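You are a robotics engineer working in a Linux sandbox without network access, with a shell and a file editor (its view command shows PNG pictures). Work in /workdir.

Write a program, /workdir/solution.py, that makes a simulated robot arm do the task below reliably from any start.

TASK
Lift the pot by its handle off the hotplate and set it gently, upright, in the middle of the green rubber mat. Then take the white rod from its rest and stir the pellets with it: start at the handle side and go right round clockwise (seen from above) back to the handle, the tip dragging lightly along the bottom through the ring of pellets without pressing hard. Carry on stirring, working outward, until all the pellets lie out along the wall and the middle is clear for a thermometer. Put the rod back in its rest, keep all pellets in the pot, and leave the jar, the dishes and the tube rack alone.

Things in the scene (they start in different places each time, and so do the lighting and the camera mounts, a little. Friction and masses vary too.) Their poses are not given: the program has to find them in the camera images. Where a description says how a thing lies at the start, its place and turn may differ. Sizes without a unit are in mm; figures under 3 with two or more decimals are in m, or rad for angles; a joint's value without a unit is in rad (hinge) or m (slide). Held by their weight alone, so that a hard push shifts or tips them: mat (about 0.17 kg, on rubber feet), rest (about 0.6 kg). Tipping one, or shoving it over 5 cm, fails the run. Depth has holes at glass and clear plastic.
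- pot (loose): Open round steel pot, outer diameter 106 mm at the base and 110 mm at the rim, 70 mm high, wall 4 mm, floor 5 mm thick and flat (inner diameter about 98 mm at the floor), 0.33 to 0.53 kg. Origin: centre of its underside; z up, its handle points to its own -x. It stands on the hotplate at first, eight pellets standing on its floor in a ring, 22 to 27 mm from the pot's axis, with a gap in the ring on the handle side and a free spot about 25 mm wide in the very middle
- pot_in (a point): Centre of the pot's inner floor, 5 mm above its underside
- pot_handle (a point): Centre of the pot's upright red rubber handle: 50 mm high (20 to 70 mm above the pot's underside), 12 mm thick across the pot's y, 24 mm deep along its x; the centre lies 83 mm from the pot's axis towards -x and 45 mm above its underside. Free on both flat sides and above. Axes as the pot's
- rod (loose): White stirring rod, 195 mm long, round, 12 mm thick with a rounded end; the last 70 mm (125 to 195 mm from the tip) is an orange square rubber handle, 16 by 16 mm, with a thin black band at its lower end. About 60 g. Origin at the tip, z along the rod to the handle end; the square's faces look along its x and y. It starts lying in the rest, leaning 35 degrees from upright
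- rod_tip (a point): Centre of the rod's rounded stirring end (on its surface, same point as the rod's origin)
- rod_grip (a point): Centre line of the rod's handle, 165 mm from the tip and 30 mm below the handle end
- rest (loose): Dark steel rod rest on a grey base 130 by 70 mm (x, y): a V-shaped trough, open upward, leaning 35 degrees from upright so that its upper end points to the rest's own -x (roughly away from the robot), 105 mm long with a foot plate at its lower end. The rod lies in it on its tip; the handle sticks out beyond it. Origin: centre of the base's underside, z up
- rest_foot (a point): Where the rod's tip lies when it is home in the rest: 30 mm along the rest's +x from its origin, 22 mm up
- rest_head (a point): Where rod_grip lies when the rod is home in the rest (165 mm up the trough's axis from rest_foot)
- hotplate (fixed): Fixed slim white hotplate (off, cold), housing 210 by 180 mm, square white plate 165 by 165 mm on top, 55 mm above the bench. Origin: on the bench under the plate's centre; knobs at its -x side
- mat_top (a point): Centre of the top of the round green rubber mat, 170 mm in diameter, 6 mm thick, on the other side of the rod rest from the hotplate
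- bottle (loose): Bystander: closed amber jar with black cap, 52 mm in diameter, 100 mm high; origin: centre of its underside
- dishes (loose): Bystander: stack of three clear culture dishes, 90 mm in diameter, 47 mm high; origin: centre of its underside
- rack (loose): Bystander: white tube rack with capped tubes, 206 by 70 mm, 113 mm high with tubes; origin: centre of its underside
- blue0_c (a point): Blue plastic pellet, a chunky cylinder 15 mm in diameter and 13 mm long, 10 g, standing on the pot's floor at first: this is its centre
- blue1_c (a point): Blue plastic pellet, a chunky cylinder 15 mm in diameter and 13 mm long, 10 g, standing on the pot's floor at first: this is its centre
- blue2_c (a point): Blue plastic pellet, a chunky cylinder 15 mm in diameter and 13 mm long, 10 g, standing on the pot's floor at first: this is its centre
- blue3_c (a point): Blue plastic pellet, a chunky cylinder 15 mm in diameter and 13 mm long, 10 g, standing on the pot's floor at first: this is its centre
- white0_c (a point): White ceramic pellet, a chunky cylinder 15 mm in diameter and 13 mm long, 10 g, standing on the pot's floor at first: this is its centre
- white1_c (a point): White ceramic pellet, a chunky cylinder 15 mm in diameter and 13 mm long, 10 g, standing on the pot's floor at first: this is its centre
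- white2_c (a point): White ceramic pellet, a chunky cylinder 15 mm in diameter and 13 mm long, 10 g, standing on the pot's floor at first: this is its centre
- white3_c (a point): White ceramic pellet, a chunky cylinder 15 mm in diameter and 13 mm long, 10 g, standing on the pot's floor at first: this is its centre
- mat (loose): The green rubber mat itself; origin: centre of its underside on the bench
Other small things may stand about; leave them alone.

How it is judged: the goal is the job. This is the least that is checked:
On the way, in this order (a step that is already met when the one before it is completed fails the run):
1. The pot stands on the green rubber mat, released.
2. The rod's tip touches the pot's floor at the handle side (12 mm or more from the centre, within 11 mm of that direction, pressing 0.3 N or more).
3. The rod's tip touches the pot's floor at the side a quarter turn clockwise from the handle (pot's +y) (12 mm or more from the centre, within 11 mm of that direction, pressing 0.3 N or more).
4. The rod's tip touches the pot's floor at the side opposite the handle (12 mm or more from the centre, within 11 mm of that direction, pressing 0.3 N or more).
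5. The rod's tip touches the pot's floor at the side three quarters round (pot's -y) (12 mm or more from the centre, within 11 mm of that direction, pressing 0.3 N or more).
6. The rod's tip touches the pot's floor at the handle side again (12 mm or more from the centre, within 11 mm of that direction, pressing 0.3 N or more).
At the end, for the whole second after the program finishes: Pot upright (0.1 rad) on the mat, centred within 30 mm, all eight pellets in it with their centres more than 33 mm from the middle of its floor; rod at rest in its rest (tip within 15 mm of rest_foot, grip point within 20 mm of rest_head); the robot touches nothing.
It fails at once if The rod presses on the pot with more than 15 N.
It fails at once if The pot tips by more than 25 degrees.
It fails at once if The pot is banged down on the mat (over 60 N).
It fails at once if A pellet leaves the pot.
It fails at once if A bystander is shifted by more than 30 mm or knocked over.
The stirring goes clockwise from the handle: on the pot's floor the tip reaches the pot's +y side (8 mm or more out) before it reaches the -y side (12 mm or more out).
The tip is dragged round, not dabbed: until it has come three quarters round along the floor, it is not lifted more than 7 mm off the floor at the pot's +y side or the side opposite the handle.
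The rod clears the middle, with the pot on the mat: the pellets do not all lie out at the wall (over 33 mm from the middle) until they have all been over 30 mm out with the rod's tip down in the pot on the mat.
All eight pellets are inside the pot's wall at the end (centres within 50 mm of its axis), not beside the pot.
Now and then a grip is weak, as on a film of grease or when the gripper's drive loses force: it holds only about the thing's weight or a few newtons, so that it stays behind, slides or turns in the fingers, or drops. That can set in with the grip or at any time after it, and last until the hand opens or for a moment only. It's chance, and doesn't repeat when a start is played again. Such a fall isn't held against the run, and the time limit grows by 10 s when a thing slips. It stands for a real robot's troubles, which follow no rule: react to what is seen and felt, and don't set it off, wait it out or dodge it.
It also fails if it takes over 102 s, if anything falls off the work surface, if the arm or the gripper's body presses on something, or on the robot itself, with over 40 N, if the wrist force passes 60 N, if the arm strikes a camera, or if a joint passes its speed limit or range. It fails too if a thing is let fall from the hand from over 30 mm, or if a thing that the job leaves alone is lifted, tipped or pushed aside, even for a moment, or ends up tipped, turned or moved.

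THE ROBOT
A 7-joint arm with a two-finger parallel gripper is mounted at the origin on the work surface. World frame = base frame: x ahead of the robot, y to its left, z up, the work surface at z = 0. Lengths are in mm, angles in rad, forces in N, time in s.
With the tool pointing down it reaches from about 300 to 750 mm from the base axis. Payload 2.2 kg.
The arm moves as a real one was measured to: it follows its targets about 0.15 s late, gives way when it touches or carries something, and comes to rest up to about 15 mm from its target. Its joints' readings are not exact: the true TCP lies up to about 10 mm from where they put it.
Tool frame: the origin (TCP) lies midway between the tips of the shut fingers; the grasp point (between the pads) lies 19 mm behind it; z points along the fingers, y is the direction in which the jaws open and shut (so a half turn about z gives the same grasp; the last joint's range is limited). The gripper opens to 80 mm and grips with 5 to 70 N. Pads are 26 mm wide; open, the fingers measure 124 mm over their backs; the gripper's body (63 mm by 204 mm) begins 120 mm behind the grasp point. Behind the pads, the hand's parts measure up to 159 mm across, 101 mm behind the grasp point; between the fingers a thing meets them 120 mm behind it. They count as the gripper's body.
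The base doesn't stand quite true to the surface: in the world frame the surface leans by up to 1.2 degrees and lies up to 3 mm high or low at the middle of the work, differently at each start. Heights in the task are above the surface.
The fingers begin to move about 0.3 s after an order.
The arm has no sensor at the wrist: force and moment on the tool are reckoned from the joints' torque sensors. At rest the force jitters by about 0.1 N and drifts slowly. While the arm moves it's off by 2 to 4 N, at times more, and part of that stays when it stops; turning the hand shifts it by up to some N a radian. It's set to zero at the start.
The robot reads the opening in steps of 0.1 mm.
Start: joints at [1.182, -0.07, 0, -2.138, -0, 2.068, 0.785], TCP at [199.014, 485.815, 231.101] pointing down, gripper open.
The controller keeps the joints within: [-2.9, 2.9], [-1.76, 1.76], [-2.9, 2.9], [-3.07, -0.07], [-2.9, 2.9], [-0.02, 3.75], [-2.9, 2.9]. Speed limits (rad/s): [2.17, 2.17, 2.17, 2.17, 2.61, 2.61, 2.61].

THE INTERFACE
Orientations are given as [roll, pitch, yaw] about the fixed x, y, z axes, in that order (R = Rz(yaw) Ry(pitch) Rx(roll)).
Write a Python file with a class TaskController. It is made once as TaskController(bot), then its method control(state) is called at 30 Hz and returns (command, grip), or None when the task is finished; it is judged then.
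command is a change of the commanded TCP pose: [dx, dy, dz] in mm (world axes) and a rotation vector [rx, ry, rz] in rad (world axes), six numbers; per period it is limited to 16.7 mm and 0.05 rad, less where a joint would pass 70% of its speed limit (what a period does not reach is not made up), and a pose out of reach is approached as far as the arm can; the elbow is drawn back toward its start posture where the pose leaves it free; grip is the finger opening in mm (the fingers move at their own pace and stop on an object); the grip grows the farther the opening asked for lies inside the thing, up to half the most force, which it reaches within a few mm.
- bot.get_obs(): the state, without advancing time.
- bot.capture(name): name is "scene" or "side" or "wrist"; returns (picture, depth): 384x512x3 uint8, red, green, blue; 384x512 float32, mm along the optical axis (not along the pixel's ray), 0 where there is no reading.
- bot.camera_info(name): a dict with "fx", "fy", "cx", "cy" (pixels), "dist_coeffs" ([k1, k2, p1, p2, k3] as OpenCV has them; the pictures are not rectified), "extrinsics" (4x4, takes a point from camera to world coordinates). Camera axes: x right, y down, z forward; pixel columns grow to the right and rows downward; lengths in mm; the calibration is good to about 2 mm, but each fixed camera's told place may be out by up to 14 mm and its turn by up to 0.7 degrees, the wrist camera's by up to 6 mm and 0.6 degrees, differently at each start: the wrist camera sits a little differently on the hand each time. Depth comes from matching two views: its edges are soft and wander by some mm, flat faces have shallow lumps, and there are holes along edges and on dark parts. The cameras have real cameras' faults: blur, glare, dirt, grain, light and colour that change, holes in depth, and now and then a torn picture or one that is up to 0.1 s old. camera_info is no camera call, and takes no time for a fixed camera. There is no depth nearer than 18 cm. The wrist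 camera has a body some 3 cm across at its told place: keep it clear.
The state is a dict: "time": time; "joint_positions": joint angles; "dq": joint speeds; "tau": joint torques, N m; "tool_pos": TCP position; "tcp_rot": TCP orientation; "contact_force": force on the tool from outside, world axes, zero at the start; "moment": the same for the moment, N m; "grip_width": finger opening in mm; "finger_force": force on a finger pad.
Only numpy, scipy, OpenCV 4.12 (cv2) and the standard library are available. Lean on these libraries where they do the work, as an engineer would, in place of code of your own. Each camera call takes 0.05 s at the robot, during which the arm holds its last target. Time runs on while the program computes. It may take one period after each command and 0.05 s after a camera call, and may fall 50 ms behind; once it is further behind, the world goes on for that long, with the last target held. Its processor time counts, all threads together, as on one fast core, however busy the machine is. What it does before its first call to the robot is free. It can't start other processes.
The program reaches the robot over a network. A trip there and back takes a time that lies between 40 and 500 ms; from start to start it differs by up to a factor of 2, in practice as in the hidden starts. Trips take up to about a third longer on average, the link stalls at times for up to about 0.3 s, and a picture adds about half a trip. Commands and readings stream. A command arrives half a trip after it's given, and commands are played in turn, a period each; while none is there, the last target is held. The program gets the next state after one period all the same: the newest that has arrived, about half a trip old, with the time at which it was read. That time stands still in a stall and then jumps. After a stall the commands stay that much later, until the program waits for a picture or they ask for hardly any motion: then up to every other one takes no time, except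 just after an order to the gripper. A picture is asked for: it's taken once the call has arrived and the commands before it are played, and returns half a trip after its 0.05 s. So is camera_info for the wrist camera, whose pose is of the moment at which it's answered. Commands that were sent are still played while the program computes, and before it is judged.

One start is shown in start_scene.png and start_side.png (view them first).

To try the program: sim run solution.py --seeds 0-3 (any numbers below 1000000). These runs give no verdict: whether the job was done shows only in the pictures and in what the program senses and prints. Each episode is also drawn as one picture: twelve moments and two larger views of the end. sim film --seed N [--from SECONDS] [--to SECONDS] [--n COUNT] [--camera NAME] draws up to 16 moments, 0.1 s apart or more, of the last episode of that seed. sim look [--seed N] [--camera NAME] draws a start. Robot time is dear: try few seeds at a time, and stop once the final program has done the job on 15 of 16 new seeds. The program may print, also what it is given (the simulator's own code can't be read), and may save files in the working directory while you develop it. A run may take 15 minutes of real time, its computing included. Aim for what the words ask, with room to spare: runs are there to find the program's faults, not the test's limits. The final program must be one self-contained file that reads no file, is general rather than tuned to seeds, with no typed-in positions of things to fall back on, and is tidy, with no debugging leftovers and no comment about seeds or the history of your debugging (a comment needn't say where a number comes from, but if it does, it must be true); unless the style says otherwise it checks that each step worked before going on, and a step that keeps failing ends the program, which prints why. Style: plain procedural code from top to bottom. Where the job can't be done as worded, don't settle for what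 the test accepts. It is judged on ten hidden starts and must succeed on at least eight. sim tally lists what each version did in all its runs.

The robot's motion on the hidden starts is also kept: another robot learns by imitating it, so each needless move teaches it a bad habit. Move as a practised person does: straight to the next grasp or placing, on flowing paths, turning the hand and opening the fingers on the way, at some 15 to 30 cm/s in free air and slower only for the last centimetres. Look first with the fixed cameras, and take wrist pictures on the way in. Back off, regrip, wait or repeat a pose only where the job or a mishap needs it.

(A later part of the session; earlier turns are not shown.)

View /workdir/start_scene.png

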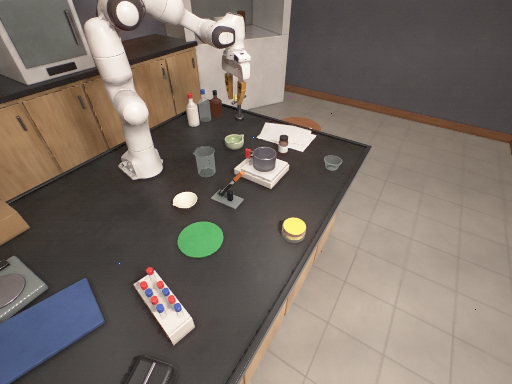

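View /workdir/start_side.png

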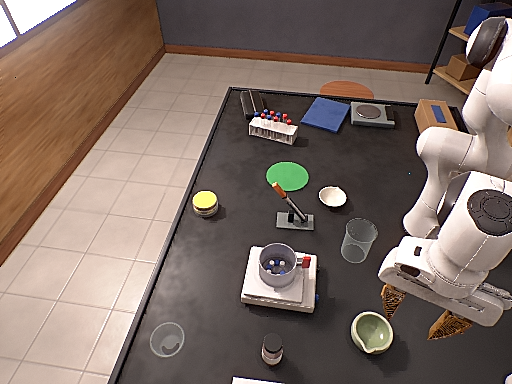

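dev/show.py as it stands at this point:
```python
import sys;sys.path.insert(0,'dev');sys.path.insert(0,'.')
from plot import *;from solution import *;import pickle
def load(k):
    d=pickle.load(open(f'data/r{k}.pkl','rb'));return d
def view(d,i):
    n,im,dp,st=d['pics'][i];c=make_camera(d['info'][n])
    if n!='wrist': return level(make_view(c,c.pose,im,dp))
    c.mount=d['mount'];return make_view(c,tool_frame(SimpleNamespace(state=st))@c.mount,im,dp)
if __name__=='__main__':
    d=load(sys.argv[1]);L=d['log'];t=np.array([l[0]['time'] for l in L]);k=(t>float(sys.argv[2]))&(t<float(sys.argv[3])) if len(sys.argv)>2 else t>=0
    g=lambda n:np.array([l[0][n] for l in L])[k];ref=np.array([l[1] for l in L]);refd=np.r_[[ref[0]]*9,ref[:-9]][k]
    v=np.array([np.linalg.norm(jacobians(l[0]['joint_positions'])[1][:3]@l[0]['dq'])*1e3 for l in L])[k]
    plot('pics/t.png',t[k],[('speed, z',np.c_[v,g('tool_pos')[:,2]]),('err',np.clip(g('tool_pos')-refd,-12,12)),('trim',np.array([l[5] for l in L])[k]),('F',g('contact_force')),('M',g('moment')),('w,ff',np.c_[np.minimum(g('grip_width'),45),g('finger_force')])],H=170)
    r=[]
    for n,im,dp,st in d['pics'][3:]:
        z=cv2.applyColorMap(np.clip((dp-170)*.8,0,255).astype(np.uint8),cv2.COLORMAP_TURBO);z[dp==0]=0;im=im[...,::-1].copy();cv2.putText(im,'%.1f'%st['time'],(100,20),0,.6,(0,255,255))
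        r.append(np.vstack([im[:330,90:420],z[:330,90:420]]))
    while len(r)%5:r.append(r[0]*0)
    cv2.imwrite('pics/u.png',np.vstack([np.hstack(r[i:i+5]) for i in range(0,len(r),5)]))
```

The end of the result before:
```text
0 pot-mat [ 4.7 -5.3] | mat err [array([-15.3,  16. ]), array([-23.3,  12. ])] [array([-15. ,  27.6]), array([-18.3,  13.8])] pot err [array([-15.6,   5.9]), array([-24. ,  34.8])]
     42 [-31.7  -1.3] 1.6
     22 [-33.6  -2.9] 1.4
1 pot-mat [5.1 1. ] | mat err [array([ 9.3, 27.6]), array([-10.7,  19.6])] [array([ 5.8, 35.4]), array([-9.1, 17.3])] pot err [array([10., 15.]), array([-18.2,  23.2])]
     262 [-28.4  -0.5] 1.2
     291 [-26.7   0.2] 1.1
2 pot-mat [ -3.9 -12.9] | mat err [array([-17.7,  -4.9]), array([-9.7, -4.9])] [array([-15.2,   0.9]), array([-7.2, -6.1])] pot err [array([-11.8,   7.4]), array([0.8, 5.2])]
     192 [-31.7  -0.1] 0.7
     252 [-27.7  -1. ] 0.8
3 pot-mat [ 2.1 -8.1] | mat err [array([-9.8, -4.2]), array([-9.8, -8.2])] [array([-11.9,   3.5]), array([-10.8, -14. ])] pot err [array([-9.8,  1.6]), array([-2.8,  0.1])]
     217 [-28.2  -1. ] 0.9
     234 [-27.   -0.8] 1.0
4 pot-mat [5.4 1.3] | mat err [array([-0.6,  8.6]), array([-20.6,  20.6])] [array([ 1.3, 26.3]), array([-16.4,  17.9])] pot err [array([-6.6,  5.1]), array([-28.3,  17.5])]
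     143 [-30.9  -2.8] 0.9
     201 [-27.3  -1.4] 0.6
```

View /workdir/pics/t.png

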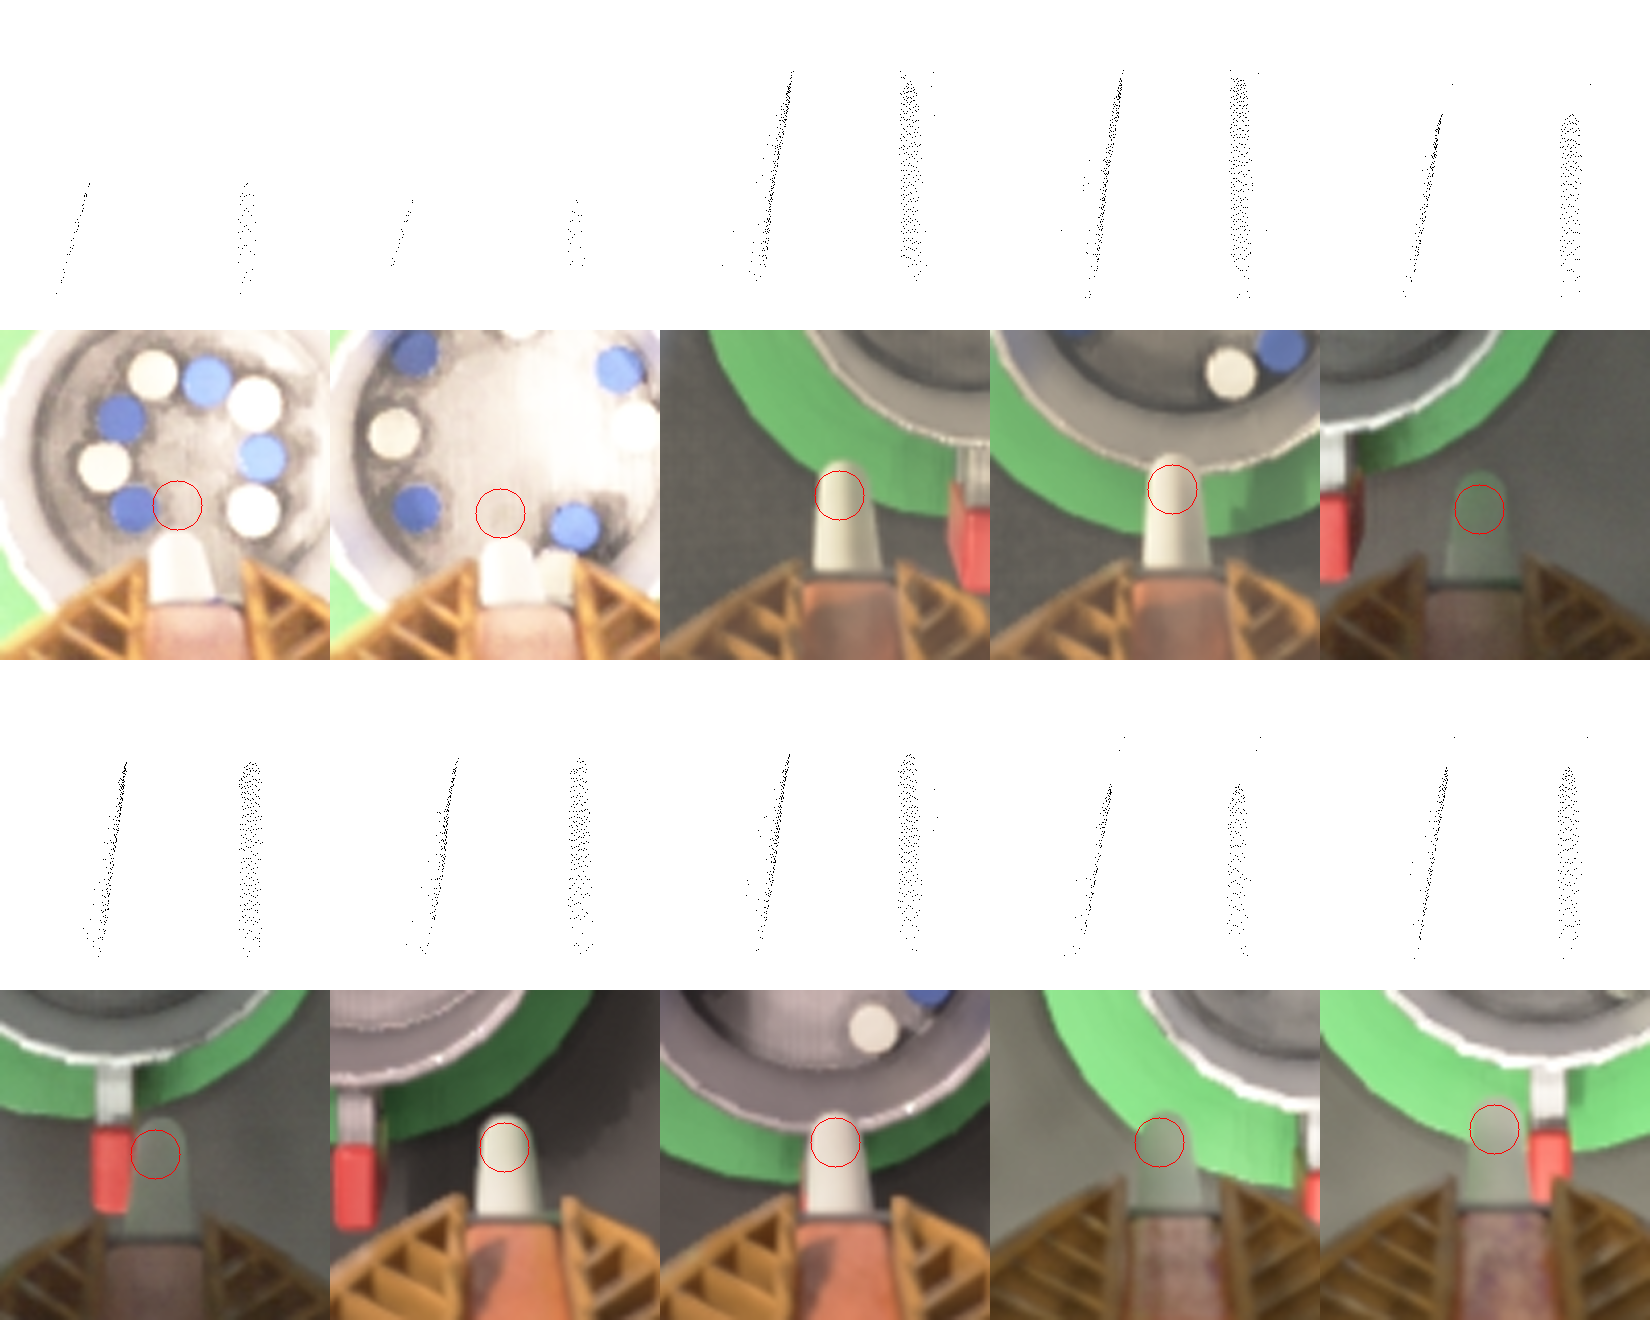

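```bash
cd /workdir; cat > solution.py <<'E'
"""Move the pot onto the mat, stir its pellets out to the wall and put the rod back.

Lengths are in mm, angles in rad, forces in N. Every action is a generator that yields
one command per control period; job() at the bottom runs them in order.
"""
from collections import deque
from types import SimpleNamespace

import cv2
import numpy as np
from scipy.interpolate import BSpline
from scipy.ndimage import uniform_filter1d
from scipy.optimize import brute, least_squares
from scipy.spatial.transform import Rotation

DT = 1 / 30
UP = np.array([0.0, 0.0, 1.0])
TRIES = 4

# Sizes of the things.
PLATE_TOP, MAT_TOP, MAT_RADIUS = 55, 6, 85
POT_HEIGHT, POT_FLOOR, HANDLE_OUT, POT_WEIGHT = 70, 5, 83, 5
ROD_LEAN, ROD_GRIP, ROD_RADIUS, FOOT_HEIGHT = np.radians(35), 165, 6, 22
PELLET_RADIUS = 7.5

# The hand. The pot is held with the fingertips POT_GRASP above its underside.
GRASP_POINT = np.array([0.0, 0.0, -19.0])
OPENING, POT_GRASP = 44, 20

# Stirring: radius of the tip's circle at the start of each lap and at the end.
STIR_LAPS = [17, 18, 26, 26]
SWEEP_LAPS = [1, 9, 18, 26.5, 26.5]
PRESS, CLEAR = 2.8, 34.5

# The arm: links as (a, d, twist in degrees), and a spring-and-friction model (SI units)
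# that fits its recorded tracking.
LINKS = [(0, 333, 0), (0, 0, -90), (0, 316, 90), (82.5, 0, 90),
         (-82.5, 384, -90), (0, 0, 90), (88, 0, 90)]
FLANGE, TOOL, WRIST_REACH = 107, 205.3, 692
JOINT_STIFFNESS = np.diag([40.0, 30, 50, 25, 35, 25, 10])
FLANGE_STIFFNESS = np.diag([750.0, 750, 750, 14, 14, 14])
JOINT_FRICTION = np.array([0.35, 1.05, 0.2, 0.85, 0.55, 0.7, 0.35])
TURNAROUND = np.array([2, 4, 2, 4, 10, 10, 10]) * 1e-3  # joint travel over which friction reverses
SAG = 2 * UP
SI = np.array([1e-3, 1e-3, 1e-3, 1, 1, 1])

# Grid over the bench, for searching from above.
CELL, CORNER, GRID = 4, np.array([250, -600]), (170, 300)


class Failure(Exception):
    """A step keeps failing: the program ends."""


class Mishap(Exception):
    """Something went wrong that another try may mend."""


# ------------------------------------------------------------------ geometry

def unit(vector):
    return vector / np.linalg.norm(vector)


def heading(angle):
    return np.array([np.cos(angle), np.sin(angle), 0.0])


def bearing(vector):
    return np.arctan2(vector[1], vector[0])


def apart(points, centre):
    """Distance as seen from above."""
    return np.linalg.norm(points[..., :2] - centre[:2], axis=-1)


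def hand(yaw, tilt=0.0):
    """Hand pointing down, camera toward yaw; a positive tilt leans the wrist that way too."""
    return Rotation.from_euler("xyz", [np.pi, tilt, yaw])


def leaning(yaw):
    """Direction of a rod that lies in the rest."""
    return heading(yaw) * np.sin(ROD_LEAN) + UP * np.cos(ROD_LEAN)


def bend_of(tip):
    """Angle between the fingers and a held rod whose tip is at this point of the tool frame."""
    return np.arctan2(-tip[0], tip[2] - GRASP_POINT[2])


def reachable(pos, rot):
    along = rot.apply(UP)
    last_joint = pos - along * (FLANGE + TOOL) - LINKS[0][1] * UP
    outward = unit(last_joint - along * (last_joint @ along))
    return np.linalg.norm(last_joint - LINKS[6][0] * outward) < WRIST_REACH


def jacobians(joints):
    """Jacobians of the flange and of the TCP, in SI units."""
    frame, axes, origins = np.eye(4), [], []
    for (a, d, twist), angle in zip(LINKS, joints):
        c, s = np.cos(angle), np.sin(angle)
        ct, st = np.cos(np.radians(twist)), np.sin(np.radians(twist))
        frame = frame @ [[c, -s, 0, a], [s * ct, c * ct, -st, -d * st],
                         [s * st, c * st, ct, d * ct], [0, 0, 0, 1]]
        axes.append(frame[:3, 2])
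        origins.append(frame[:3, 3])
    axes, origins = np.array(axes), np.array(origins)
    return [np.c_[np.cross(axes, origins[-1] + axes[-1] * out - origins), axes].T * SI[:, None]
            for out in (FLANGE, FLANGE + TOOL)]


# ------------------------------------------------------------------ pictures

def make_camera(info):
    matrix = np.array([[info["fx"], 0, info["cx"]], [0, info["fy"], info["cy"]], [0, 0, 1.0]])
    distortion = np.array(info["dist_coeffs"], float)
    pixels = np.mgrid[0:512, 0:384].T.reshape(-1, 1, 2).astype(np.float32)
    rays = cv2.undistortPoints(pixels, matrix, distortion).reshape(384, 512, 2)
    return SimpleNamespace(matrix=matrix, distortion=distortion, pose=np.array(info["extrinsics"], float),
                           rays=np.dstack([rays, np.ones((384, 512))]))


def project(camera, pose, points):
    local = (points.reshape(-1, 3) - pose[:3, 3]) @ pose[:3, :3]
    pixels, _ = cv2.projectPoints(local, np.zeros(3), np.zeros(3), camera.matrix, camera.distortion)
    return pixels.reshape(-1, 2)


def smooth(picture):
    return cv2.GaussianBlur(picture.astype(np.float32), (0, 0), 0.7) + 6


def sample(image, pixels):
    return cv2.remap(image, pixels[None].astype(np.float32), None, cv2.INTER_LINEAR)[0]


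def make_view(camera, pose, picture, depth):
    """The points over the bench, with their heights above it and their tints relative to its grey."""
    picture = smooth(picture)
    points = camera.rays @ pose[:3, :3].T * depth[..., None] + pose[:3, 3]
    x, y, z = points.transpose(2, 0, 1)
    inside = (depth > 0) & (x > 280) & (np.hypot(x, y) < 850) & (abs(y) < 560) & (z > -60) & (z < 300)
    points, colours = points[inside], picture[inside]
    rows = np.c_[points[:, :2], np.ones(len(points))]
    plane = np.zeros(3)
    for band in (35, 18, 8, 4, 2.5):
        bench = np.flatnonzero(abs(rows @ plane - points[:, 2]) < band)[::7]
        if len(bench) < 50:
            return None
        plane = np.linalg.lstsq(rows[bench], points[bench, 2], rcond=None)[0]
    colours /= np.median(colours[bench], axis=0)
    return SimpleNamespace(camera=camera, pose=pose, picture=picture, points=points, plane=plane,
                           up=unit(np.r_[-plane[:2], 1]), height=points[:, 2] - rows @ plane,
                           tint=colours / colours.sum(1, keepdims=True))


def on_bench(view, point, height=0):
    return np.r_[point[:2], view.plane @ [point[0], point[1], 1] + height]


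def in_tool(view):
    """The points of a wrist view in the tool frame."""
    to_tool = view.camera.mount @ np.linalg.inv(view.pose)
    return view.points @ to_tool[:3, :3].T + to_tool[:3, 3]


def cover(points, inner, outer):
    """For each cell of the grid, the share of a ring around it that the points cover."""
    cells = np.round((points[:, :2] - CORNER) / CELL).astype(int).clip(0, np.array(GRID) - 1)
    grid = np.zeros(GRID, np.float32)
    grid[cells[:, 0], cells[:, 1]] = 1
    grid = cv2.morphologyEx(grid, cv2.MORPH_CLOSE, np.ones((3, 3)))
    n = outer // CELL + 1
    radius = np.hypot(*np.mgrid[-n:n + 1, -n:n + 1]) * CELL
    ring = ((radius >= inner) & (radius <= outer)).astype(np.float32)
    return cv2.filter2D(grid, -1, ring / ring.sum(), borderType=cv2.BORDER_CONSTANT)


def peak(scores):
    return np.r_[CORNER + CELL * np.array(np.unravel_index(scores.argmax(), GRID)), 0.0], scores.max()


def is_orange(view):
    red, green, blue = view.tint.T
    return (red - blue > 0.08) & (red - green > 0.02)


def mount_error(camera, picture, opening):
    """Sideways error of the wrist camera's told place, from where the fingers' outlines appear."""
    picture = smooth(picture)
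    outline = np.array([[13, 14, -32], [12.5, 1, 0], [12.5, 0, 0], [-12.5, 0, 0], [-12.5, 0, -30]])
    edges, normals = [], []
    for side in (1, -1):
        corners = project(camera, camera.mount, (outline + [0, opening / 2, 0]) * [1, side, 1])
        for a, b in corners[[[0, 1], [2, 3], [3, 4]]]:
            edges.append(np.linspace(a, b, 14)[1:-1])
            normals.append(np.tile(unit(b - a)[::-1] * [1.2, -1.2], (12, 1)))
    edges, normals = np.vstack(edges), np.vstack(normals)

    def contrast(shift):
        step = sample(picture, edges + shift + normals) - sample(picture, edges + shift - normals)
        return np.sqrt(np.linalg.norm(step, axis=1)).mean()

    shift = brute(lambda s: -contrast(s), (slice(-15, 16, 1), slice(-15, 16, 1)))
    distance = -camera.mount[:3, 3] @ camera.mount[:3, 2]
    return camera.mount[:3, :2] @ (-shift / np.diag(camera.matrix)[:2] * distance)


def find_mat(view):
    red, green, blue = view.tint.T
    mat = view.points[(green - np.maximum(red, blue) > 0.04) & (abs(view.height) < 18)]
    centre, score = peak(cover(mat, 0, MAT_RADIUS) - cover(mat, MAT_RADIUS + 3, MAT_RADIUS + 15))
    return SimpleNamespace(at=centre + MAT_TOP * UP, yaw=None, score=score) if score > 0.3 else None


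def refine_mat(view, guess):
    """Centre of the mat's top, from whatever part of its edge shows."""
    red, green, blue = view.picture.transpose(2, 0, 1)
    greenness = (green - np.maximum(red, blue)) / (red + green + blue)
    spokes = np.array([heading(angle) for angle in np.radians(np.arange(0, 360, 4))])
    spokes[:, 2] = spokes[:, :2] @ view.plane[:2]
    rings = np.vstack([spokes * (MAT_RADIUS - 2.5), spokes * (MAT_RADIUS + 2.5)])

    def edge(centre):
        pixels = project(view.camera, view.pose, on_bench(view, centre, MAT_TOP) + rings)
        shown = ((pixels > 0) & (pixels < [511, 383])).all(1).reshape(2, -1).all(0)
        inside, outside = sample(greenness, pixels).reshape(2, -1)
        return (np.tanh((inside - outside).clip(0) / 0.08) * shown).mean()

    centre = brute(lambda c: -edge(c), [slice(x - 30, x + 31, 3) for x in guess[:2]])
    return on_bench(view, centre if edge(centre) > 0.08 else guess, MAT_TOP)


def find_pot(view, base, near=None):
    """An upright pot standing at the height base: centre of its underside and its turn."""
    points, height = view.points, view.height - base
    wanted = slice(None) if near is None else apart(points, near) < 160
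    points, height, tint = points[wanted], height[wanted], view.tint[wanted]
    top = points[(height > 45) & (height < 85)]
    centre, score = peak(cover(top, 44, 60) - cover(top, 0, 34) - cover(top, 66, 90))
    rim = points[(height > 56) & (height < 85) & (abs(apart(points, centre) - 52) < 11)]
    if score < 0.3 or len(rim) < 20:
        return None
    centre = least_squares(lambda c: apart(rim, c) - c[2], np.r_[centre[:2], 52], loss="soft_l1").x
    centre = on_bench(view, centre, base + POT_HEIGHT) - POT_HEIGHT * view.up
    handle = (abs(apart(points, centre) - HANDLE_OUT) < 16) & (height > 35) & (height < 85)
    if handle.sum() < 3:
        return SimpleNamespace(at=centre, yaw=None, base=base, score=score)
    turns = np.exp(1j * bearing((centre + POT_HEIGHT * view.up - points[handle]).T))
    redness = 0.02 + (tint[handle, 0] - tint[handle, 1:].max(1)).clip(0)
    together = (np.exp(1j * np.radians(np.arange(0, 360, 3)))[:, None] / turns).real > np.cos(0.2)
    best = together[(together @ redness).argmax()]
    return SimpleNamespace(at=centre, yaw=np.angle(redness[best] @ turns[best]), base=base, score=score)


def find_held_pot(view):
    """Centre of the held pot's underside in the tool frame, and how far its far side droops."""
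    points = in_tool(view)
    x, _, z = points[(apart(points, np.array([HANDLE_OUT - 5, 0])) < 30) & (points[:, 2] > -10)
                     & (view.height > 10)].T
    if len(x) < 200:
        return None
    rows = np.c_[x - HANDLE_OUT, np.ones(len(x))]
    floor = np.full(len(x), True)
    for _ in range(6):  # pellets stand proud of the floor: keep to the lower points
        slope, depth = np.linalg.lstsq(rows[floor], z[floor], rcond=None)[0]
        floor = z > rows @ [slope, depth] - 1.5
    centre = HANDLE_OUT * np.cos(np.arctan(slope)) - (POT_GRASP - GRASP_POINT[2]) * np.sin(np.arctan(slope))
    underside = np.array([centre, 0, depth + POT_FLOOR + slope * (centre - HANDLE_OUT)])
    return SimpleNamespace(at=underside, droop=np.arctan(slope))


def find_rod(view):
    """Rough place of the handle of a rod that lies in the rest, and the way it leans."""
    orange = view.points[is_orange(view) & (view.height > 132) & (view.height < 200)]
    centre, score = peak(cover(orange, 0, 25))
    handle = orange[apart(orange, centre) < 40]
    if len(handle) < 6:
        return None
    middle = handle.mean(0)
    around = view.points[(view.height > 55) & (apart(view.points, middle) < 100)] - middle
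    around = around[::1 + len(around) // 500]
    yaws = np.radians(np.arange(-180, 180, 2))
    votes = [np.exp(-np.sum(np.cross(around, leaning(yaw)) ** 2, axis=1) / 200).sum() for yaw in yaws]
    return SimpleNamespace(at=middle, yaw=yaws[np.argmax(votes)], score=score)


def find_home(view):
    """From a close view of the rod in its rest: its grip point, its tip and the way it leans."""
    rod = find_rod(view)
    if rod is None:
        return None
    offsets = view.points - rod.at
    along = offsets @ leaning(rod.yaw)
    across = np.linalg.norm(np.cross(offsets, leaning(rod.yaw)), axis=1)
    face = view.points[is_orange(view) & (across < 22) & (abs(view.height - 155) < 18)]
    shaft = view.points[(along < -55) & (along > -145) & (across < 16)]
    if len(face) < 40 or len(shaft) < 40:
        return None
    light = sample(view.picture, project(view.camera, view.pose, shaft)).min(1)
    face, shaft = face.mean(0), shaft[light >= np.percentile(light, [10, 90]).mean()].mean(0)
    if abs(np.arccos(unit(face - shaft) @ view.up) - ROD_LEAN) > 0.15:
        return None
    side = unit(np.cross(view.up, face - shaft))
    axis = Rotation.from_rotvec(side * ROD_LEAN).apply(view.up)
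    inner = face - 7.5 * np.cross(axis, side)
    grip_z = on_bench(view, face, FOOT_HEIGHT + ROD_GRIP * np.cos(ROD_LEAN))[2]
    grip = inner + axis * (grip_z - inner[2]) / axis[2]
    return SimpleNamespace(at=grip, foot=grip - ROD_GRIP * axis, yaw=bearing(side) - np.pi / 2, side=side,
                           upright=Rotation.from_matrix(np.c_[np.cross(side, view.up), -side, -view.up]))


def find_tip(view, expected, floor):
    """The held rod's tip in the tool frame, from the points on its shaft."""
    points = in_tool(view)
    above = view.points[:, 2] - floor[2]
    free = (above > POT_HEIGHT + 3) | ((apart(view.points, floor) < 40) & (above > 22))
    shaft = points[free & (abs(points[:, 1]) < 11) & (abs(points[:, 0] - 20) < 90) & (points[:, 2] > 45)]
    if len(shaft) < 15:
        return None
    # The visible face lies about 4.5 mm in front of the axis, which runs through the grasp point.
    axis_points = shaft - [4.5, 0, 0] - GRASP_POINT
    lower = axis_points[axis_points[:, 2] >= np.median(axis_points[:, 2])]
    direction = unit(np.median(lower / lower[:, 2:], axis=0))
    length = np.linalg.norm(expected - GRASP_POINT)
    seen_length = np.percentile(axis_points @ direction, 98) + ROD_RADIUS
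    return GRASP_POINT + direction * (seen_length if seen_length > length + 10 else length)


def innermost_pellet(view, floor):
    """How far from the middle of the floor the centre of the nearest pellet lies."""
    radius = apart(view.points, floor)
    height = view.height - MAT_TOP - POT_FLOOR
    middle = height[(radius < 28) & (height < 25)]
    if len(middle) < 500:
        return None
    height = height - np.percentile(middle, 30)
    tops = np.sort(radius[(radius < 44) & (height > 7) & (height < 20)])
    return tops[8] + PELLET_RADIUS - 1 if len(tops) > 100 else None


def fixed_views(bot):
    """Views of the fixed cameras, each point slid along its ray so that the bench lies at z = 0."""
    views = []
    for name in ("side", "scene"):
        camera = make_camera(bot.camera_info(name))
        view = make_view(camera, camera.pose, *bot.capture(name))
        if view:
            eye = camera.pose[:3, 3]
            rays = view.points - eye
            view.points = eye + rays * ((view.height - eye[2]) / rays[:, 2])[:, None]
            view.plane, view.up = np.zeros(3), UP
            views.append(view)
    return views


def agree(finds):
    """The best find, averaged with those that confirm it."""
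    finds = sorted(filter(None, finds), key=lambda find: -find.score)
    if not finds:
        return None
    best = finds[0]
    same = [find for find in finds if apart(find.at, best.at) < 55]
    yaws = [find.yaw for find in same if find.yaw is not None]
    best.at = np.mean([find.at for find in same], axis=0)
    best.yaw = np.angle(np.exp(1j * np.array(yaws)).sum()) if yaws else bearing(best.at)
    return best


def look(bot, arm, finder):
    """Take a wrist picture, a second if the first fails; return the view and what finder finds in it."""
    for _ in range(2):
        picture, depth = bot.capture("wrist")
        arm.state = bot.get_obs()
        view = make_view(arm.camera, tool_frame(arm) @ arm.camera.mount, picture, depth)
        found = view and finder(view)
        if found is not None:
            break
    return view, found


# ------------------------------------------------------------------ motion

def make_arm(state):
    """The planned pose (pos, rot), the pose last sent, and what the tracking needs."""
    pos, rot = np.array(state["tool_pos"], float), Rotation.from_euler("xyz", state["tcp_rot"])
    return SimpleNamespace(state=state, pos=pos, rot=rot, sent_pos=pos, sent_rot=rot, pace=0.0,
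                           trail=deque([pos] * 24, maxlen=24), forces=deque(maxlen=12),
                           drag=np.zeros(7), trim=SAG.copy(), grip=80.0, holding=False,
                           load=np.zeros(3), exerted=np.zeros(3), load_point=np.zeros(3))


def measured(arm):
    return np.array(arm.state["tool_pos"], float), Rotation.from_euler("xyz", arm.state["tcp_rot"])


def tool_frame(arm):
    pos, rot = measured(arm)
    return np.block([[rot.as_matrix(), pos[:, None]], [0, 0, 0, 1]])


def where(arm, point):
    """Where a point of the tool frame is now."""
    pos, rot = measured(arm)
    return pos + rot.apply(point)


def force(arm):
    return np.mean(list(arm.forces)[-4:], axis=0)


def step(arm, pos, rot, trim=False):
    """The command that takes the arm to the next planned pose.

    The arm is springy, so the command leads the plan by as much as is needed to overcome the
    joints' friction and to exert arm.load. In slow, free motion the rest is trimmed by feedback.
    """
    if arm.holding and arm.state["grip_width"] < 6:
        arm.holding, arm.pace = False, 0.0
        raise Mishap("it slipped out of the fingers")
    flange, tool = jacobians(arm.state["joint_positions"])
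    motion = np.r_[pos - arm.pos, (rot * arm.rot.inv()).as_rotvec()]
    arm.drag = np.clip(arm.drag + np.linalg.pinv(tool) @ (motion * SI) / TURNAROUND, -1, 1)
    arm.exerted += 0.25 * (arm.load - arm.exerted)
    wrench = np.r_[arm.exerted, np.cross(rot.apply(arm.load_point) / 1000, arm.exerted)]
    stiffness = JOINT_STIFFNESS + flange.T @ FLANGE_STIFFNESS @ flange
    lead = tool @ np.linalg.solve(stiffness, JOINT_FRICTION * arm.drag + tool.T @ wrench) / SI

    arm.pos, arm.rot, arm.pace = pos, rot, np.linalg.norm(motion[:3]) / DT
    arm.trail.append(pos)
    if np.linalg.norm(pos - arm.trail[-9]) > 30:
        arm.trim += 0.1 * (SAG - arm.trim)
    elif trim:  # readings come late: compare with the nearest of the earlier planned points
        errors = np.array(arm.trail)[:-8] - arm.state["tool_pos"]
        error = errors[np.linalg.norm(errors, axis=1).argmin()]
        arm.trim = np.clip(arm.trim + 1.8 * DT * error.clip(-4, 4), -12, 12)

    shift = pos + lead[:3] + arm.trim - arm.sent_pos
    turn = (Rotation.from_rotvec(lead[3:]) * rot * arm.sent_rot.inv()).as_rotvec()
    share = 1 / max(1, np.linalg.norm(shift) / 16, np.linalg.norm(turn) / 0.048)
    arm.sent_pos = arm.sent_pos + shift * share
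    arm.sent_rot = Rotation.from_rotvec(turn * share) * arm.sent_rot
    return np.r_[shift, turn] * share


def glide(arm, poses, speed=260, end_speed=0, soft=False, point=np.zeros(3), trim=True):
    """Move a point of the tool to the last pose on a spline that rounds the poses before it.

    A soft glide eases into its last centimetres, so that the arm does not overshoot.
    """
    lever, accel, start = 300, 600, arm.rot
    poses = [(arm.pos + start.apply(point), start)] + poses
    control = np.array([np.r_[pos, lever * (rot * start.inv()).as_rotvec()] for pos, rot in poses])
    degree = min(3, len(control) - 1)
    knots = np.r_[[0] * degree, np.linspace(0, 1, len(control) - degree + 1), [1] * degree]
    path = BSpline(knots, control, degree)(np.linspace(0, 1, 200))
    steps = np.maximum(np.linalg.norm(np.diff(path, axis=0), axis=1), 1e-6)
    length = np.r_[0, np.cumsum(steps)]
    left = length[-1] - length

    curvature = np.linalg.norm(np.gradient(np.gradient(path, length, axis=0), length, axis=0), axis=1)
    pace = np.minimum(speed, np.sqrt(accel / (curvature + 1e-6)))
    if soft:
        pace = np.minimum(pace, np.sqrt(end_speed ** 2 + 200 * left) + 2.2 * left)
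    pace[0], pace[-1] = min(arm.pace, speed), end_speed
    pace = np.sqrt((pace ** 2 + 2 * accel * abs(length[:, None] - length)).min(1))
    times = np.r_[0, np.cumsum(2 * steps / (pace[1:] + pace[:-1]))]
    clock = np.arange(-2 * DT, times[-1] + 4 * DT, DT)
    covered = np.interp(clock, times, length)
    covered += pace[0] * np.minimum(clock, 0) + pace[-1] * np.maximum(clock - times[-1], 0)
    for distance in uniform_filter1d(covered, 5, mode="nearest")[3:]:
        at = np.array([np.interp(distance, length, column) for column in path.T])
        rot = Rotation.from_rotvec(at[3:] / lever) * start
        yield step(arm, at[:3] - rot.apply(point), rot, trim)
        if distance >= length[-1] - 0.01:
            break
    arm.pace = pace[-1]


def settle(arm, trim=True):
    """Wait until the readings show the arm at rest at the planned pose."""
    for _ in range(30):
        speed = np.linalg.norm(jacobians(arm.state["joint_positions"])[1][:3] @ arm.state["dq"]) * 1000
        if speed < 10 and np.linalg.norm(arm.state["tool_pos"] - arm.pos) < 10:
            return
        yield step(arm, arm.pos, arm.rot, trim)


def feel_down(arm, reach, threshold, speed):
    """Creep down until the upward force grows by the threshold; tell whether it did."""
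    for tick in range(round(reach / speed / DT)):
        yield step(arm, arm.pos - UP * speed * DT, arm.rot)
        if tick <= 6:
            before = np.mean(arm.forces, axis=0)[2]
        if force(arm)[2] - before > threshold:
            arm.pace = 0.0
            return True
    return False


def close(arm, thickness):
    """Close the fingers on a thing of this thickness and check that they grip it firmly."""
    arm.grip, touching = 0, 0
    for _ in range(60):
        yield step(arm, arm.pos, arm.rot, trim=arm.state["grip_width"] > 30)
        touching += arm.state["grip_width"] < thickness + 2
        if arm.state["finger_force"] > 20 or touching > 9:
            break
    if abs(arm.state["grip_width"] - thickness) > 5 or arm.state["finger_force"] < 20:
        raise Mishap("the fingers got no firm hold")
    arm.holding = True


def release(arm):
    width = arm.state["grip_width"]
    arm.grip, arm.holding, arm.load = OPENING, False, np.zeros(3)
    for _ in range(60):
        yield step(arm, arm.pos, arm.rot)
        if arm.state["grip_width"] > min(width + 5, OPENING - 2):
            return
    raise Failure("the fingers do not open")


# ------------------------------------------------------------------ the pot

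def grasp_pot(bot, arm, pot):
    """Look at the pot on the way in and take it by the handle; return it as seen from close."""
    rot = hand(pot.yaw)
    over = pot.at - 70 * heading(pot.yaw) + (POT_HEIGHT + 85) * UP
    arc = np.r_[(arm.pos + over)[:2] / 2, over[2] + min(70, apart(arm.pos, over) / 5)]
    arm.grip = OPENING
    yield from glide(arm, [(arc, rot), (over, rot)], 290)
    yield from settle(arm)
    _, seen = look(bot, arm, lambda view: find_pot(view, pot.base, pot.at))
    if seen is None or seen.yaw is None:
        raise Mishap("the wrist camera does not show the pot and its handle")
    rot = hand(seen.yaw)
    grasp = seen.at - HANDLE_OUT * heading(seen.yaw) + POT_GRASP * UP
    yield from glide(arm, [(grasp + 90 * UP, rot), (grasp + 50 * UP, rot), (grasp, rot)], 200, soft=True)
    seen.unloaded = np.mean(arm.forces, axis=0)[2]
    yield from close(arm, 12)
    return seen


def lift_pot(bot, arm, pot):
    """Ease the pot off its stand; set it back if it does not hang level with its whole weight."""
    grasp, rot = arm.pos, arm.rot
    arm.load, arm.load_point = POT_WEIGHT * UP, np.array([HANDLE_OUT - 8, 0, 0])
    yield from glide(arm, [(grasp + 30 * UP, rot)], 60, end_speed=60, trim=False)
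    for _ in range(15):
        if measured(arm)[0][2] > grasp[2] + 9:
            break
        yield step(arm, arm.pos, rot)
    print("DBG lift", arm.state["time"], measured(arm)[0][2] - grasp[2], pot.unloaded - force(arm)[2])
    if pot.unloaded - force(arm)[2] > 3.8 and arm.state["finger_force"] > 20:
        return
    yield from settle(arm)
    _, held = look(bot, arm, find_held_pot)
    print("DBG held", held)
    if held is None or held.droop > 0.07 or held.at[2] > POT_GRASP + 14 or arm.state["finger_force"] < 20:
        arm.load = np.zeros(3)
        yield from glide(arm, [(grasp + 3 * UP, rot)], 60, soft=True, trim=False)
        raise Mishap("the handle slips in the fingers")


def place_pot(bot, arm, mat, rod):
    """Carry the pot over the rod, sight the mat past its side and set it down; return its floor."""
    start, rot = arm.pos, hand(rod.yaw)
    across = heading(rod.yaw + np.pi / 2)
    across *= np.sign(across @ (rod.at - mat))
    beside = mat - HANDLE_OUT * heading(rod.yaw) + 75 * across + (POT_GRASP + 95) * UP
    high = 265 if across @ (start - rod.at) > -150 else beside[2]
    yield from glide(arm, [(np.r_[start[:2], high], arm.rot), (np.r_[(start + beside)[:2] / 2, high], rot),
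                           (np.r_[beside[:2] + 20 * across[:2], high], rot), (beside, rot)], 250)
    yield from settle(arm)
    view, held = look(bot, arm, find_held_pot)
    if held is None:
        raise Failure("the pot does not show in the hand")
    print("DBG held", held, refine_mat(view, mat) - mat)
    mat = refine_mat(view, mat)
    rot = hand(rod.yaw, -held.droop)
    yield from glide(arm, [(mat + 60 * UP, rot), (mat + 10 * UP, rot)], 200, 15, soft=True, point=held.at)
    if not (yield from feel_down(arm, 45, 2.2, 15)):
        raise Failure("the pot does not meet the mat")
    print("DBG down", arm.state["time"], where(arm, held.at) - mat)
    arm.pos = np.r_[arm.pos[:2], measured(arm)[0][2] - 1]
    floor = np.r_[where(arm, held.at)[:2], mat[2] + POT_FLOOR]
    yield from release(arm)
    return SimpleNamespace(floor=floor, yaw=rod.yaw)


def move_pot(bot, arm, pot, mat, rod):
    shift = None
    for _ in range(TRIES):
        try:
            seen = yield from grasp_pot(bot, arm, pot)
            if shift is None:  # what the fixed cameras miss the pot by, they miss the rest by too
                shift = (seen.at - pot.at) * [1, 1, 0]
                mat.at, rod.at = mat.at + shift, rod.at + shift
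            yield from lift_pot(bot, arm, seen)
            return (yield from place_pot(bot, arm, mat.at, rod))
        except Mishap as reason:
            print("Pot:", reason)
            yield from release(arm)
            yield from glide(arm, [(np.r_[arm.pos[:2], max(arm.pos[2], 210)], arm.rot)])
            pot = agree(find_pot(view, base) for view in fixed_views(bot) for base in (PLATE_TOP, MAT_TOP))
            if pot is None:
                raise Failure("the pot no longer stands upright")
    raise Failure("the pot cannot be carried to the mat")


# ------------------------------------------------------------------ the rod

def rod_pose(home, lean, bend):
    """The hand's orientation when the rod it holds leans by this much in the plane of the rest."""
    return Rotation.from_rotvec(home.side * (lean - bend)) * home.upright


def sight_rest(bot, arm, rest, via):
    """Go by way of some poses to where the wrist camera looks down on the rest, and look for the rod."""
    over = rest.at - 75 * heading(rest.yaw) + 72 * UP
    yield from glide(arm, via + [(over, hand(rest.yaw, 0.05))])
    yield from settle(arm)
    return look(bot, arm, find_home)[1]


def take_rod(arm, home):
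    """Grasp the rod as nearly along its axis as the arm reaches; return its tip in the tool frame."""
    for bend in np.radians(np.arange(8, 36)):
        rot = rod_pose(home, ROD_LEAN, bend)
        if reachable(home.at - rot.apply(GRASP_POINT), rot):
            break
    before = home.at - 32 * heading(home.yaw) + 38 * UP
    yield from glide(arm, [(before, rot), (home.at, rot)], 200, soft=True, point=GRASP_POINT)
    yield from close(arm, 16)
    pos, rot = measured(arm)
    print("DBG rod", arm.state["time"], np.degrees(bend), where(arm, GRASP_POINT) - home.at)
    return rot.inv().apply(home.foot - pos) * [1, 0, 1]


def over_rest(home, tip, lean):
    """Poses of the tip on the way out of the trough. The rod is stood up about its tip, so that
    it takes the same course even if it is free to swing between the fingers."""
    back, bend = -heading(home.yaw), bend_of(tip)
    return [(home.foot + 5 * back + 7 * UP, rod_pose(home, 0.75 * lean, bend)),
            (home.foot + 6 * back + 30 * UP, rod_pose(home, 0.25 * lean, bend)),
            (home.foot + 6 * back + 105 * UP, rod_pose(home, 0.15 * lean, bend))]


def sight_pot(bot, arm, pot, tip, via):
    """Hold the rod over the pot's near rim, and measure the pot's floor and the rod's tip."""
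    over = pot.floor - 45 * heading(pot.yaw) + (POT_HEIGHT + 25) * UP
    yield from glide(arm, via + [(over, hand(pot.yaw, -bend_of(tip)))], point=tip)
    yield from settle(arm)
    view, seen = look(bot, arm, lambda view: find_pot(view, MAT_TOP, pot.floor))
    if seen is None:
        raise Failure("the pot does not stand upright on the mat")
    pot.floor, pot.up = seen.at + POT_FLOOR * view.up, view.up
    seen_tip = find_tip(view, tip, pot.floor)
    print("DBG sight", arm.state["time"], "off mat", (pot.floor - refine_mat(view, pot.floor))[:2], tip, seen_tip, innermost_pellet(view, pot.floor))
    return view, tip if seen_tip is None else seen_tip


def touch_floor(arm, pot, tip):
    """Lower the tip into the gap in the ring of pellets until it meets the floor; return the tip."""
    entry, rot = pot.floor - STIR_LAPS[0] * heading(pot.yaw), hand(pot.yaw, -bend_of(tip))
    yield from glide(arm, [(entry + height * UP, rot) for height in (95, 60, 9)], 170, 12, soft=True, point=tip)
    felt = yield from feel_down(arm, 25, 1.8, 12)
    print("DBG touch", arm.state["time"], felt, where(arm, tip) - entry)
    return tip + unit(tip - GRASP_POINT) * (where(arm, tip)[2] - entry[2])


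def circle(arm, pot, tip, radii):
    """Drag the tip clockwise from the handle side, one lap from each radius to the next.

    The hand follows the floor with a steady light press. If it sinks, the rod is sliding up
    between the fingers: then the circling stops and the result is False.
    """
    rot, laps = hand(pot.yaw, -bend_of(tip)), 2 * np.pi * np.arange(len(radii))
    turned = widen = sunk = 0.0
    rate, arm.load_point = 0.0, tip
    print("STIR", arm.state["time"], *pot.floor, *tip)
    while turned < laps[-1]:
        rate = min(rate + 0.15, 2.2, 0.5 + 4 * (laps[-1] - turned))
        turned += rate * DT
        offset = where(arm, tip) - pot.floor
        sunk += 0.06 * (min(offset @ pot.up, 1) - sunk)
        if sunk < -3.5 or arm.state["finger_force"] < 20:
            print("DBG sunk", arm.state["time"], turned, sunk)
            return False
        behind = (turned - (pot.yaw + np.pi - bearing(offset)) + 1) % (2 * np.pi) - 1
        error = np.clip(np.interp(turned - behind, laps, radii) - np.hypot(*offset[:2]), -5, 5)
        if np.hypot(*offset[:2]) > 10:
            arm.trim += 1.3 * DT * error * heading(bearing(offset))
            widen = np.clip(widen + 0.4 * DT * error, -3, 3)
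        spoke = -(np.interp(turned, laps, radii) + widen) * heading(pot.yaw - turned)
        arm.load = -PRESS * UP + 0.8 * heading(pot.yaw - turned + np.pi / 2)
        yield step(arm, pot.floor + spoke + (sunk - spoke @ pot.up) * UP - rot.apply(tip), rot)
    print("STIREND", arm.state["time"], sunk)
    return True


def regrip(bot, arm, pot, tip):
    """Stand the rod upright on the pot's floor, loosen and retake it there; return the new tip."""
    def measure(view):
        seen = find_tip(view, tip, pot.floor)
        if seen is not None:
            return seen + unit(seen - GRASP_POINT) * (where(arm, seen)[2] - pot.floor[2])

    # Drawing the hand to the handle side swings a loose rod's tip into the camera's view.
    arm.load, arm.pace = -UP, 0.0
    entry = pot.floor - STIR_LAPS[0] * heading(pot.yaw)
    entry[2] = where(arm, tip)[2]
    yield from glide(arm, [(entry, arm.rot)], 60, point=tip, trim=False)
    yield from settle(arm, trim=False)
    _, tip = look(bot, arm, measure)
    if tip is None:
        raise Failure("the slipping rod does not show")
    print("DBG regrip", arm.state["time"], tip)
    yield from glide(arm, [(where(arm, tip), hand(pot.yaw, -bend_of(tip)))], 80, point=tip, trim=False)
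    yield from settle(arm, trim=False)
    for tick in range(27):
        arm.grip = 24 if tick < 4 else 0
        yield step(arm, arm.pos, arm.rot)
    _, seen = look(bot, arm, measure)
    print("DBG regrip", arm.state["time"], seen)
    return tip if seen is None else seen


def stir(bot, arm, pot, tip, radii):
    """One round of stirring, from above the pot to the tip lying at the handle side; return the tip."""
    tip = yield from touch_floor(arm, pot, tip)
    for _ in range(TRIES):
        start = pot.floor - radii[0] * heading(pot.yaw)
        arm.load, arm.load_point = -PRESS * UP, tip
        if apart(where(arm, tip), start) > 6:
            yield from glide(arm, [(start, hand(pot.yaw, -bend_of(tip)))], 50, point=tip, trim=False)
        if (yield from circle(arm, pot, tip, radii)):
            arm.load, arm.pace = np.zeros(3), 0.0
            return tip
        print("Rod: it slides in the fingers")
        tip = yield from regrip(bot, arm, pot, tip)
    raise Failure("the rod keeps sliding in the fingers")


def clear_middle(bot, arm, pot, home, tip):
    """Bring the rod to the pot and stir until all pellets are seen at the wall; return the tip."""
    view, tip = yield from sight_pot(bot, arm, pot, tip, over_rest(home, tip, ROD_LEAN))
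    while not pot.cleared:
        if pot.rounds == TRIES:
            raise Failure("pellets stay in the middle of the pot")
        nearest = innermost_pellet(view, pot.floor)
        strayed = pot.rounds > 0 and (nearest is None or nearest < 22)
        tip = yield from stir(bot, arm, pot, tip, SWEEP_LAPS if strayed else STIR_LAPS)
        pot.rounds += 1
        out = pot.floor - 20 * heading(pot.yaw)
        view, tip = yield from sight_pot(bot, arm, pot, tip, [(out + 35 * UP, arm.rot), (out + 90 * UP, arm.rot)])
        nearest = innermost_pellet(view, pot.floor)
        pot.cleared = nearest is not None and nearest > CLEAR
    return tip


def lay_rod(arm, home, tip, via):
    """Set the tip into the foot of the trough, lean the rod back as far as the arm reaches, let go."""
    for lean in np.radians(np.arange(35, 9, -1)):
        rot = rod_pose(home, lean, bend_of(tip))
        if reachable(home.foot - rot.apply(tip) - 6 * heading(home.yaw), rot):
            break
    seat = home.foot + 3 * UP - 1.5 * heading(home.yaw)
    yield from glide(arm, via + over_rest(home, tip, lean)[::-1] + [(seat, rot)], soft=True, point=tip)
    yield from release(arm)
    print("DBG laid", arm.state["time"], np.degrees(lean), where(arm, tip) - seat)


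def use_rod(bot, arm, pot, rest):
    pot.rounds, pot.cleared = 0, False
    via = [(arm.pos + 90 * UP, arm.rot), (np.r_[arm.pos[:2], rest.at[2] + 72], arm.rot)]
    for _ in range(TRIES + 1):
        home = yield from sight_rest(bot, arm, rest, via)
        if home is None:
            raise Failure("the rod is not in its rest")
        if pot.cleared:
            print("DBG end", home.at - rest.at, home.yaw - rest.yaw)
            return
        rest = home
        try:
            tip = yield from take_rod(arm, home)
            tip = yield from clear_middle(bot, arm, pot, home, tip)
            yield from lay_rod(arm, home, tip, [])
        except Mishap as reason:
            print("Rod:", reason)
            yield from release(arm)
        via = [(arm.pos - 32 * heading(rest.yaw) + 38 * UP, arm.rot)]
    raise Failure("the rod keeps slipping")


# ------------------------------------------------------------------ the job

def survey(bot):
    for _ in range(TRIES):
        views = fixed_views(bot)
        things = [agree(map(finder, views))
                  for finder in (lambda view: find_pot(view, PLATE_TOP), find_mat, find_rod)]
        if all(things):
            return things
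    raise Failure("the fixed cameras do not show the pot, the mat and the rod")


def job(bot, arm):
    pot, mat, rod = survey(bot)
    camera = arm.camera = make_camera(bot.camera_info("wrist"))
    camera.mount = np.linalg.inv(tool_frame(arm)) @ camera.pose
    camera.mount[:3, 3] += mount_error(camera, bot.capture("wrist")[0], arm.state["grip_width"])

    pot = yield from move_pot(bot, arm, pot, mat, rod)
    yield from use_rod(bot, arm, pot, rod)
    print("Done: the pot is on the mat, its middle is clear and the rod is in its rest.")


class TaskController:
    def __init__(self, bot):
        self.arm = make_arm(bot.get_obs())
        self.commands = job(bot, self.arm)

    def control(self, state):
        self.arm.state = state
        self.arm.forces.append(state["contact_force"])
        try:
            return next(self.commands), self.arm.grip
        except StopIteration:
            return None
        except Failure as reason:
            print("Stopped:", reason)
            return None
E
cat > dev/j.py <<'E'
import sys;sys.path.insert(0,'dev')
from show import *
import time
np.set_printoptions(precision=1,suppress=True,linewidth=170)
def rgbtip(v,tip):
    c=v.camera;ball=tip-6*unit(tip-GRASP_POINT);ce=project(c,c.mount,ball)[0];dist=(ball-c.mount[:3,3])@c.mount[:3,2];r=6*344/dist
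    a=np.radians(np.linspace(0,180,19));n=np.c_[np.cos(a),-np.sin(a)]
    s=brute(lambda s:-np.sqrt(np.linalg.norm(sample(v.picture,ce+s+n*(r-1))-sample(v.picture,ce+s+n*(r+1)),axis=1)).mean(),(slice(-3,3.1,.5),)*2)
    return c.mount[:3,:2]@(s/344*dist)
if __name__=='__main__':
  for k in range(5):
    d=load(k);idx=[i for i,p in enumerate(d['pics']) if p[3]['grip_width']<20 and p[3]['tool_pos'][2]>230]
    for i in idx:
        v=view(d,i);p=find_pot(v,6);fl=p.at+5*v.up;t=find_tip(v,np.array([-25,0,146.]),fl);t0=time.time();m=refine_mat(v,fl);print(k,t,rgbtip(v,t),innermost_pellet(v,fl),fl-m,round(time.time()-t0,3))
  print(find_held_pot(view(load(0),4)))
E
python3 dev/j.py
```

```text
0 [-63.3  -3.9 211.5] [-4.8  2.4 -1.4] 22.694253005681915 [ 5.3 -5.5  5. ] 0.069
0 [-45.4  -3.6 141.5] [0.8 2.3 0.2] 33.14045205997765 [ 4.7 -5.5  5. ] 0.052
1 [-26.1   0.2 145.8] [0.5 0.  0.1] 23.056638088050974 [5.  0.9 5.1] 0.055
1 [-24.1   0.2 146.1] [0. 0. 0.] 35.01884858617608 [5.7 0.5 5.1] 0.054
2 [-29.2   0.  145.3] [0.9 0.  0.3] 23.570312783539446 [ -3.6 -12.7   4.9] 0.053
2 [-25.3   0.1 145.9] [0.8 0.  0.2] 20.746055289439255 [ -3.8 -12.2   4.9] 0.054
3 [-25.3  -0.7 146. ] [-0.9  0.  -0.3] 23.081379927934307 [ 2.1 -8.2  4.9] 0.052
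3 [-27.5  -0.6 165.7] [-3.9 -0.6 -1.1] 37.7962655572807 [ 2.7 -7.9  5. ] 0.057
4 [-31.6  -1.9 162.2] [-2.4  1.  -0.7] 23.658486461831213 [5.3 1.2 4.9] 0.055
4 [-27.8  -0.7 161.9] [-1.8 -0.  -0.5] 17.04510369779942 [5.3 0.8 4.9] 0.055
namespace(at=array([82.4,  0. , 20.9]), droop=np.float64(0.014594973964472745))
```

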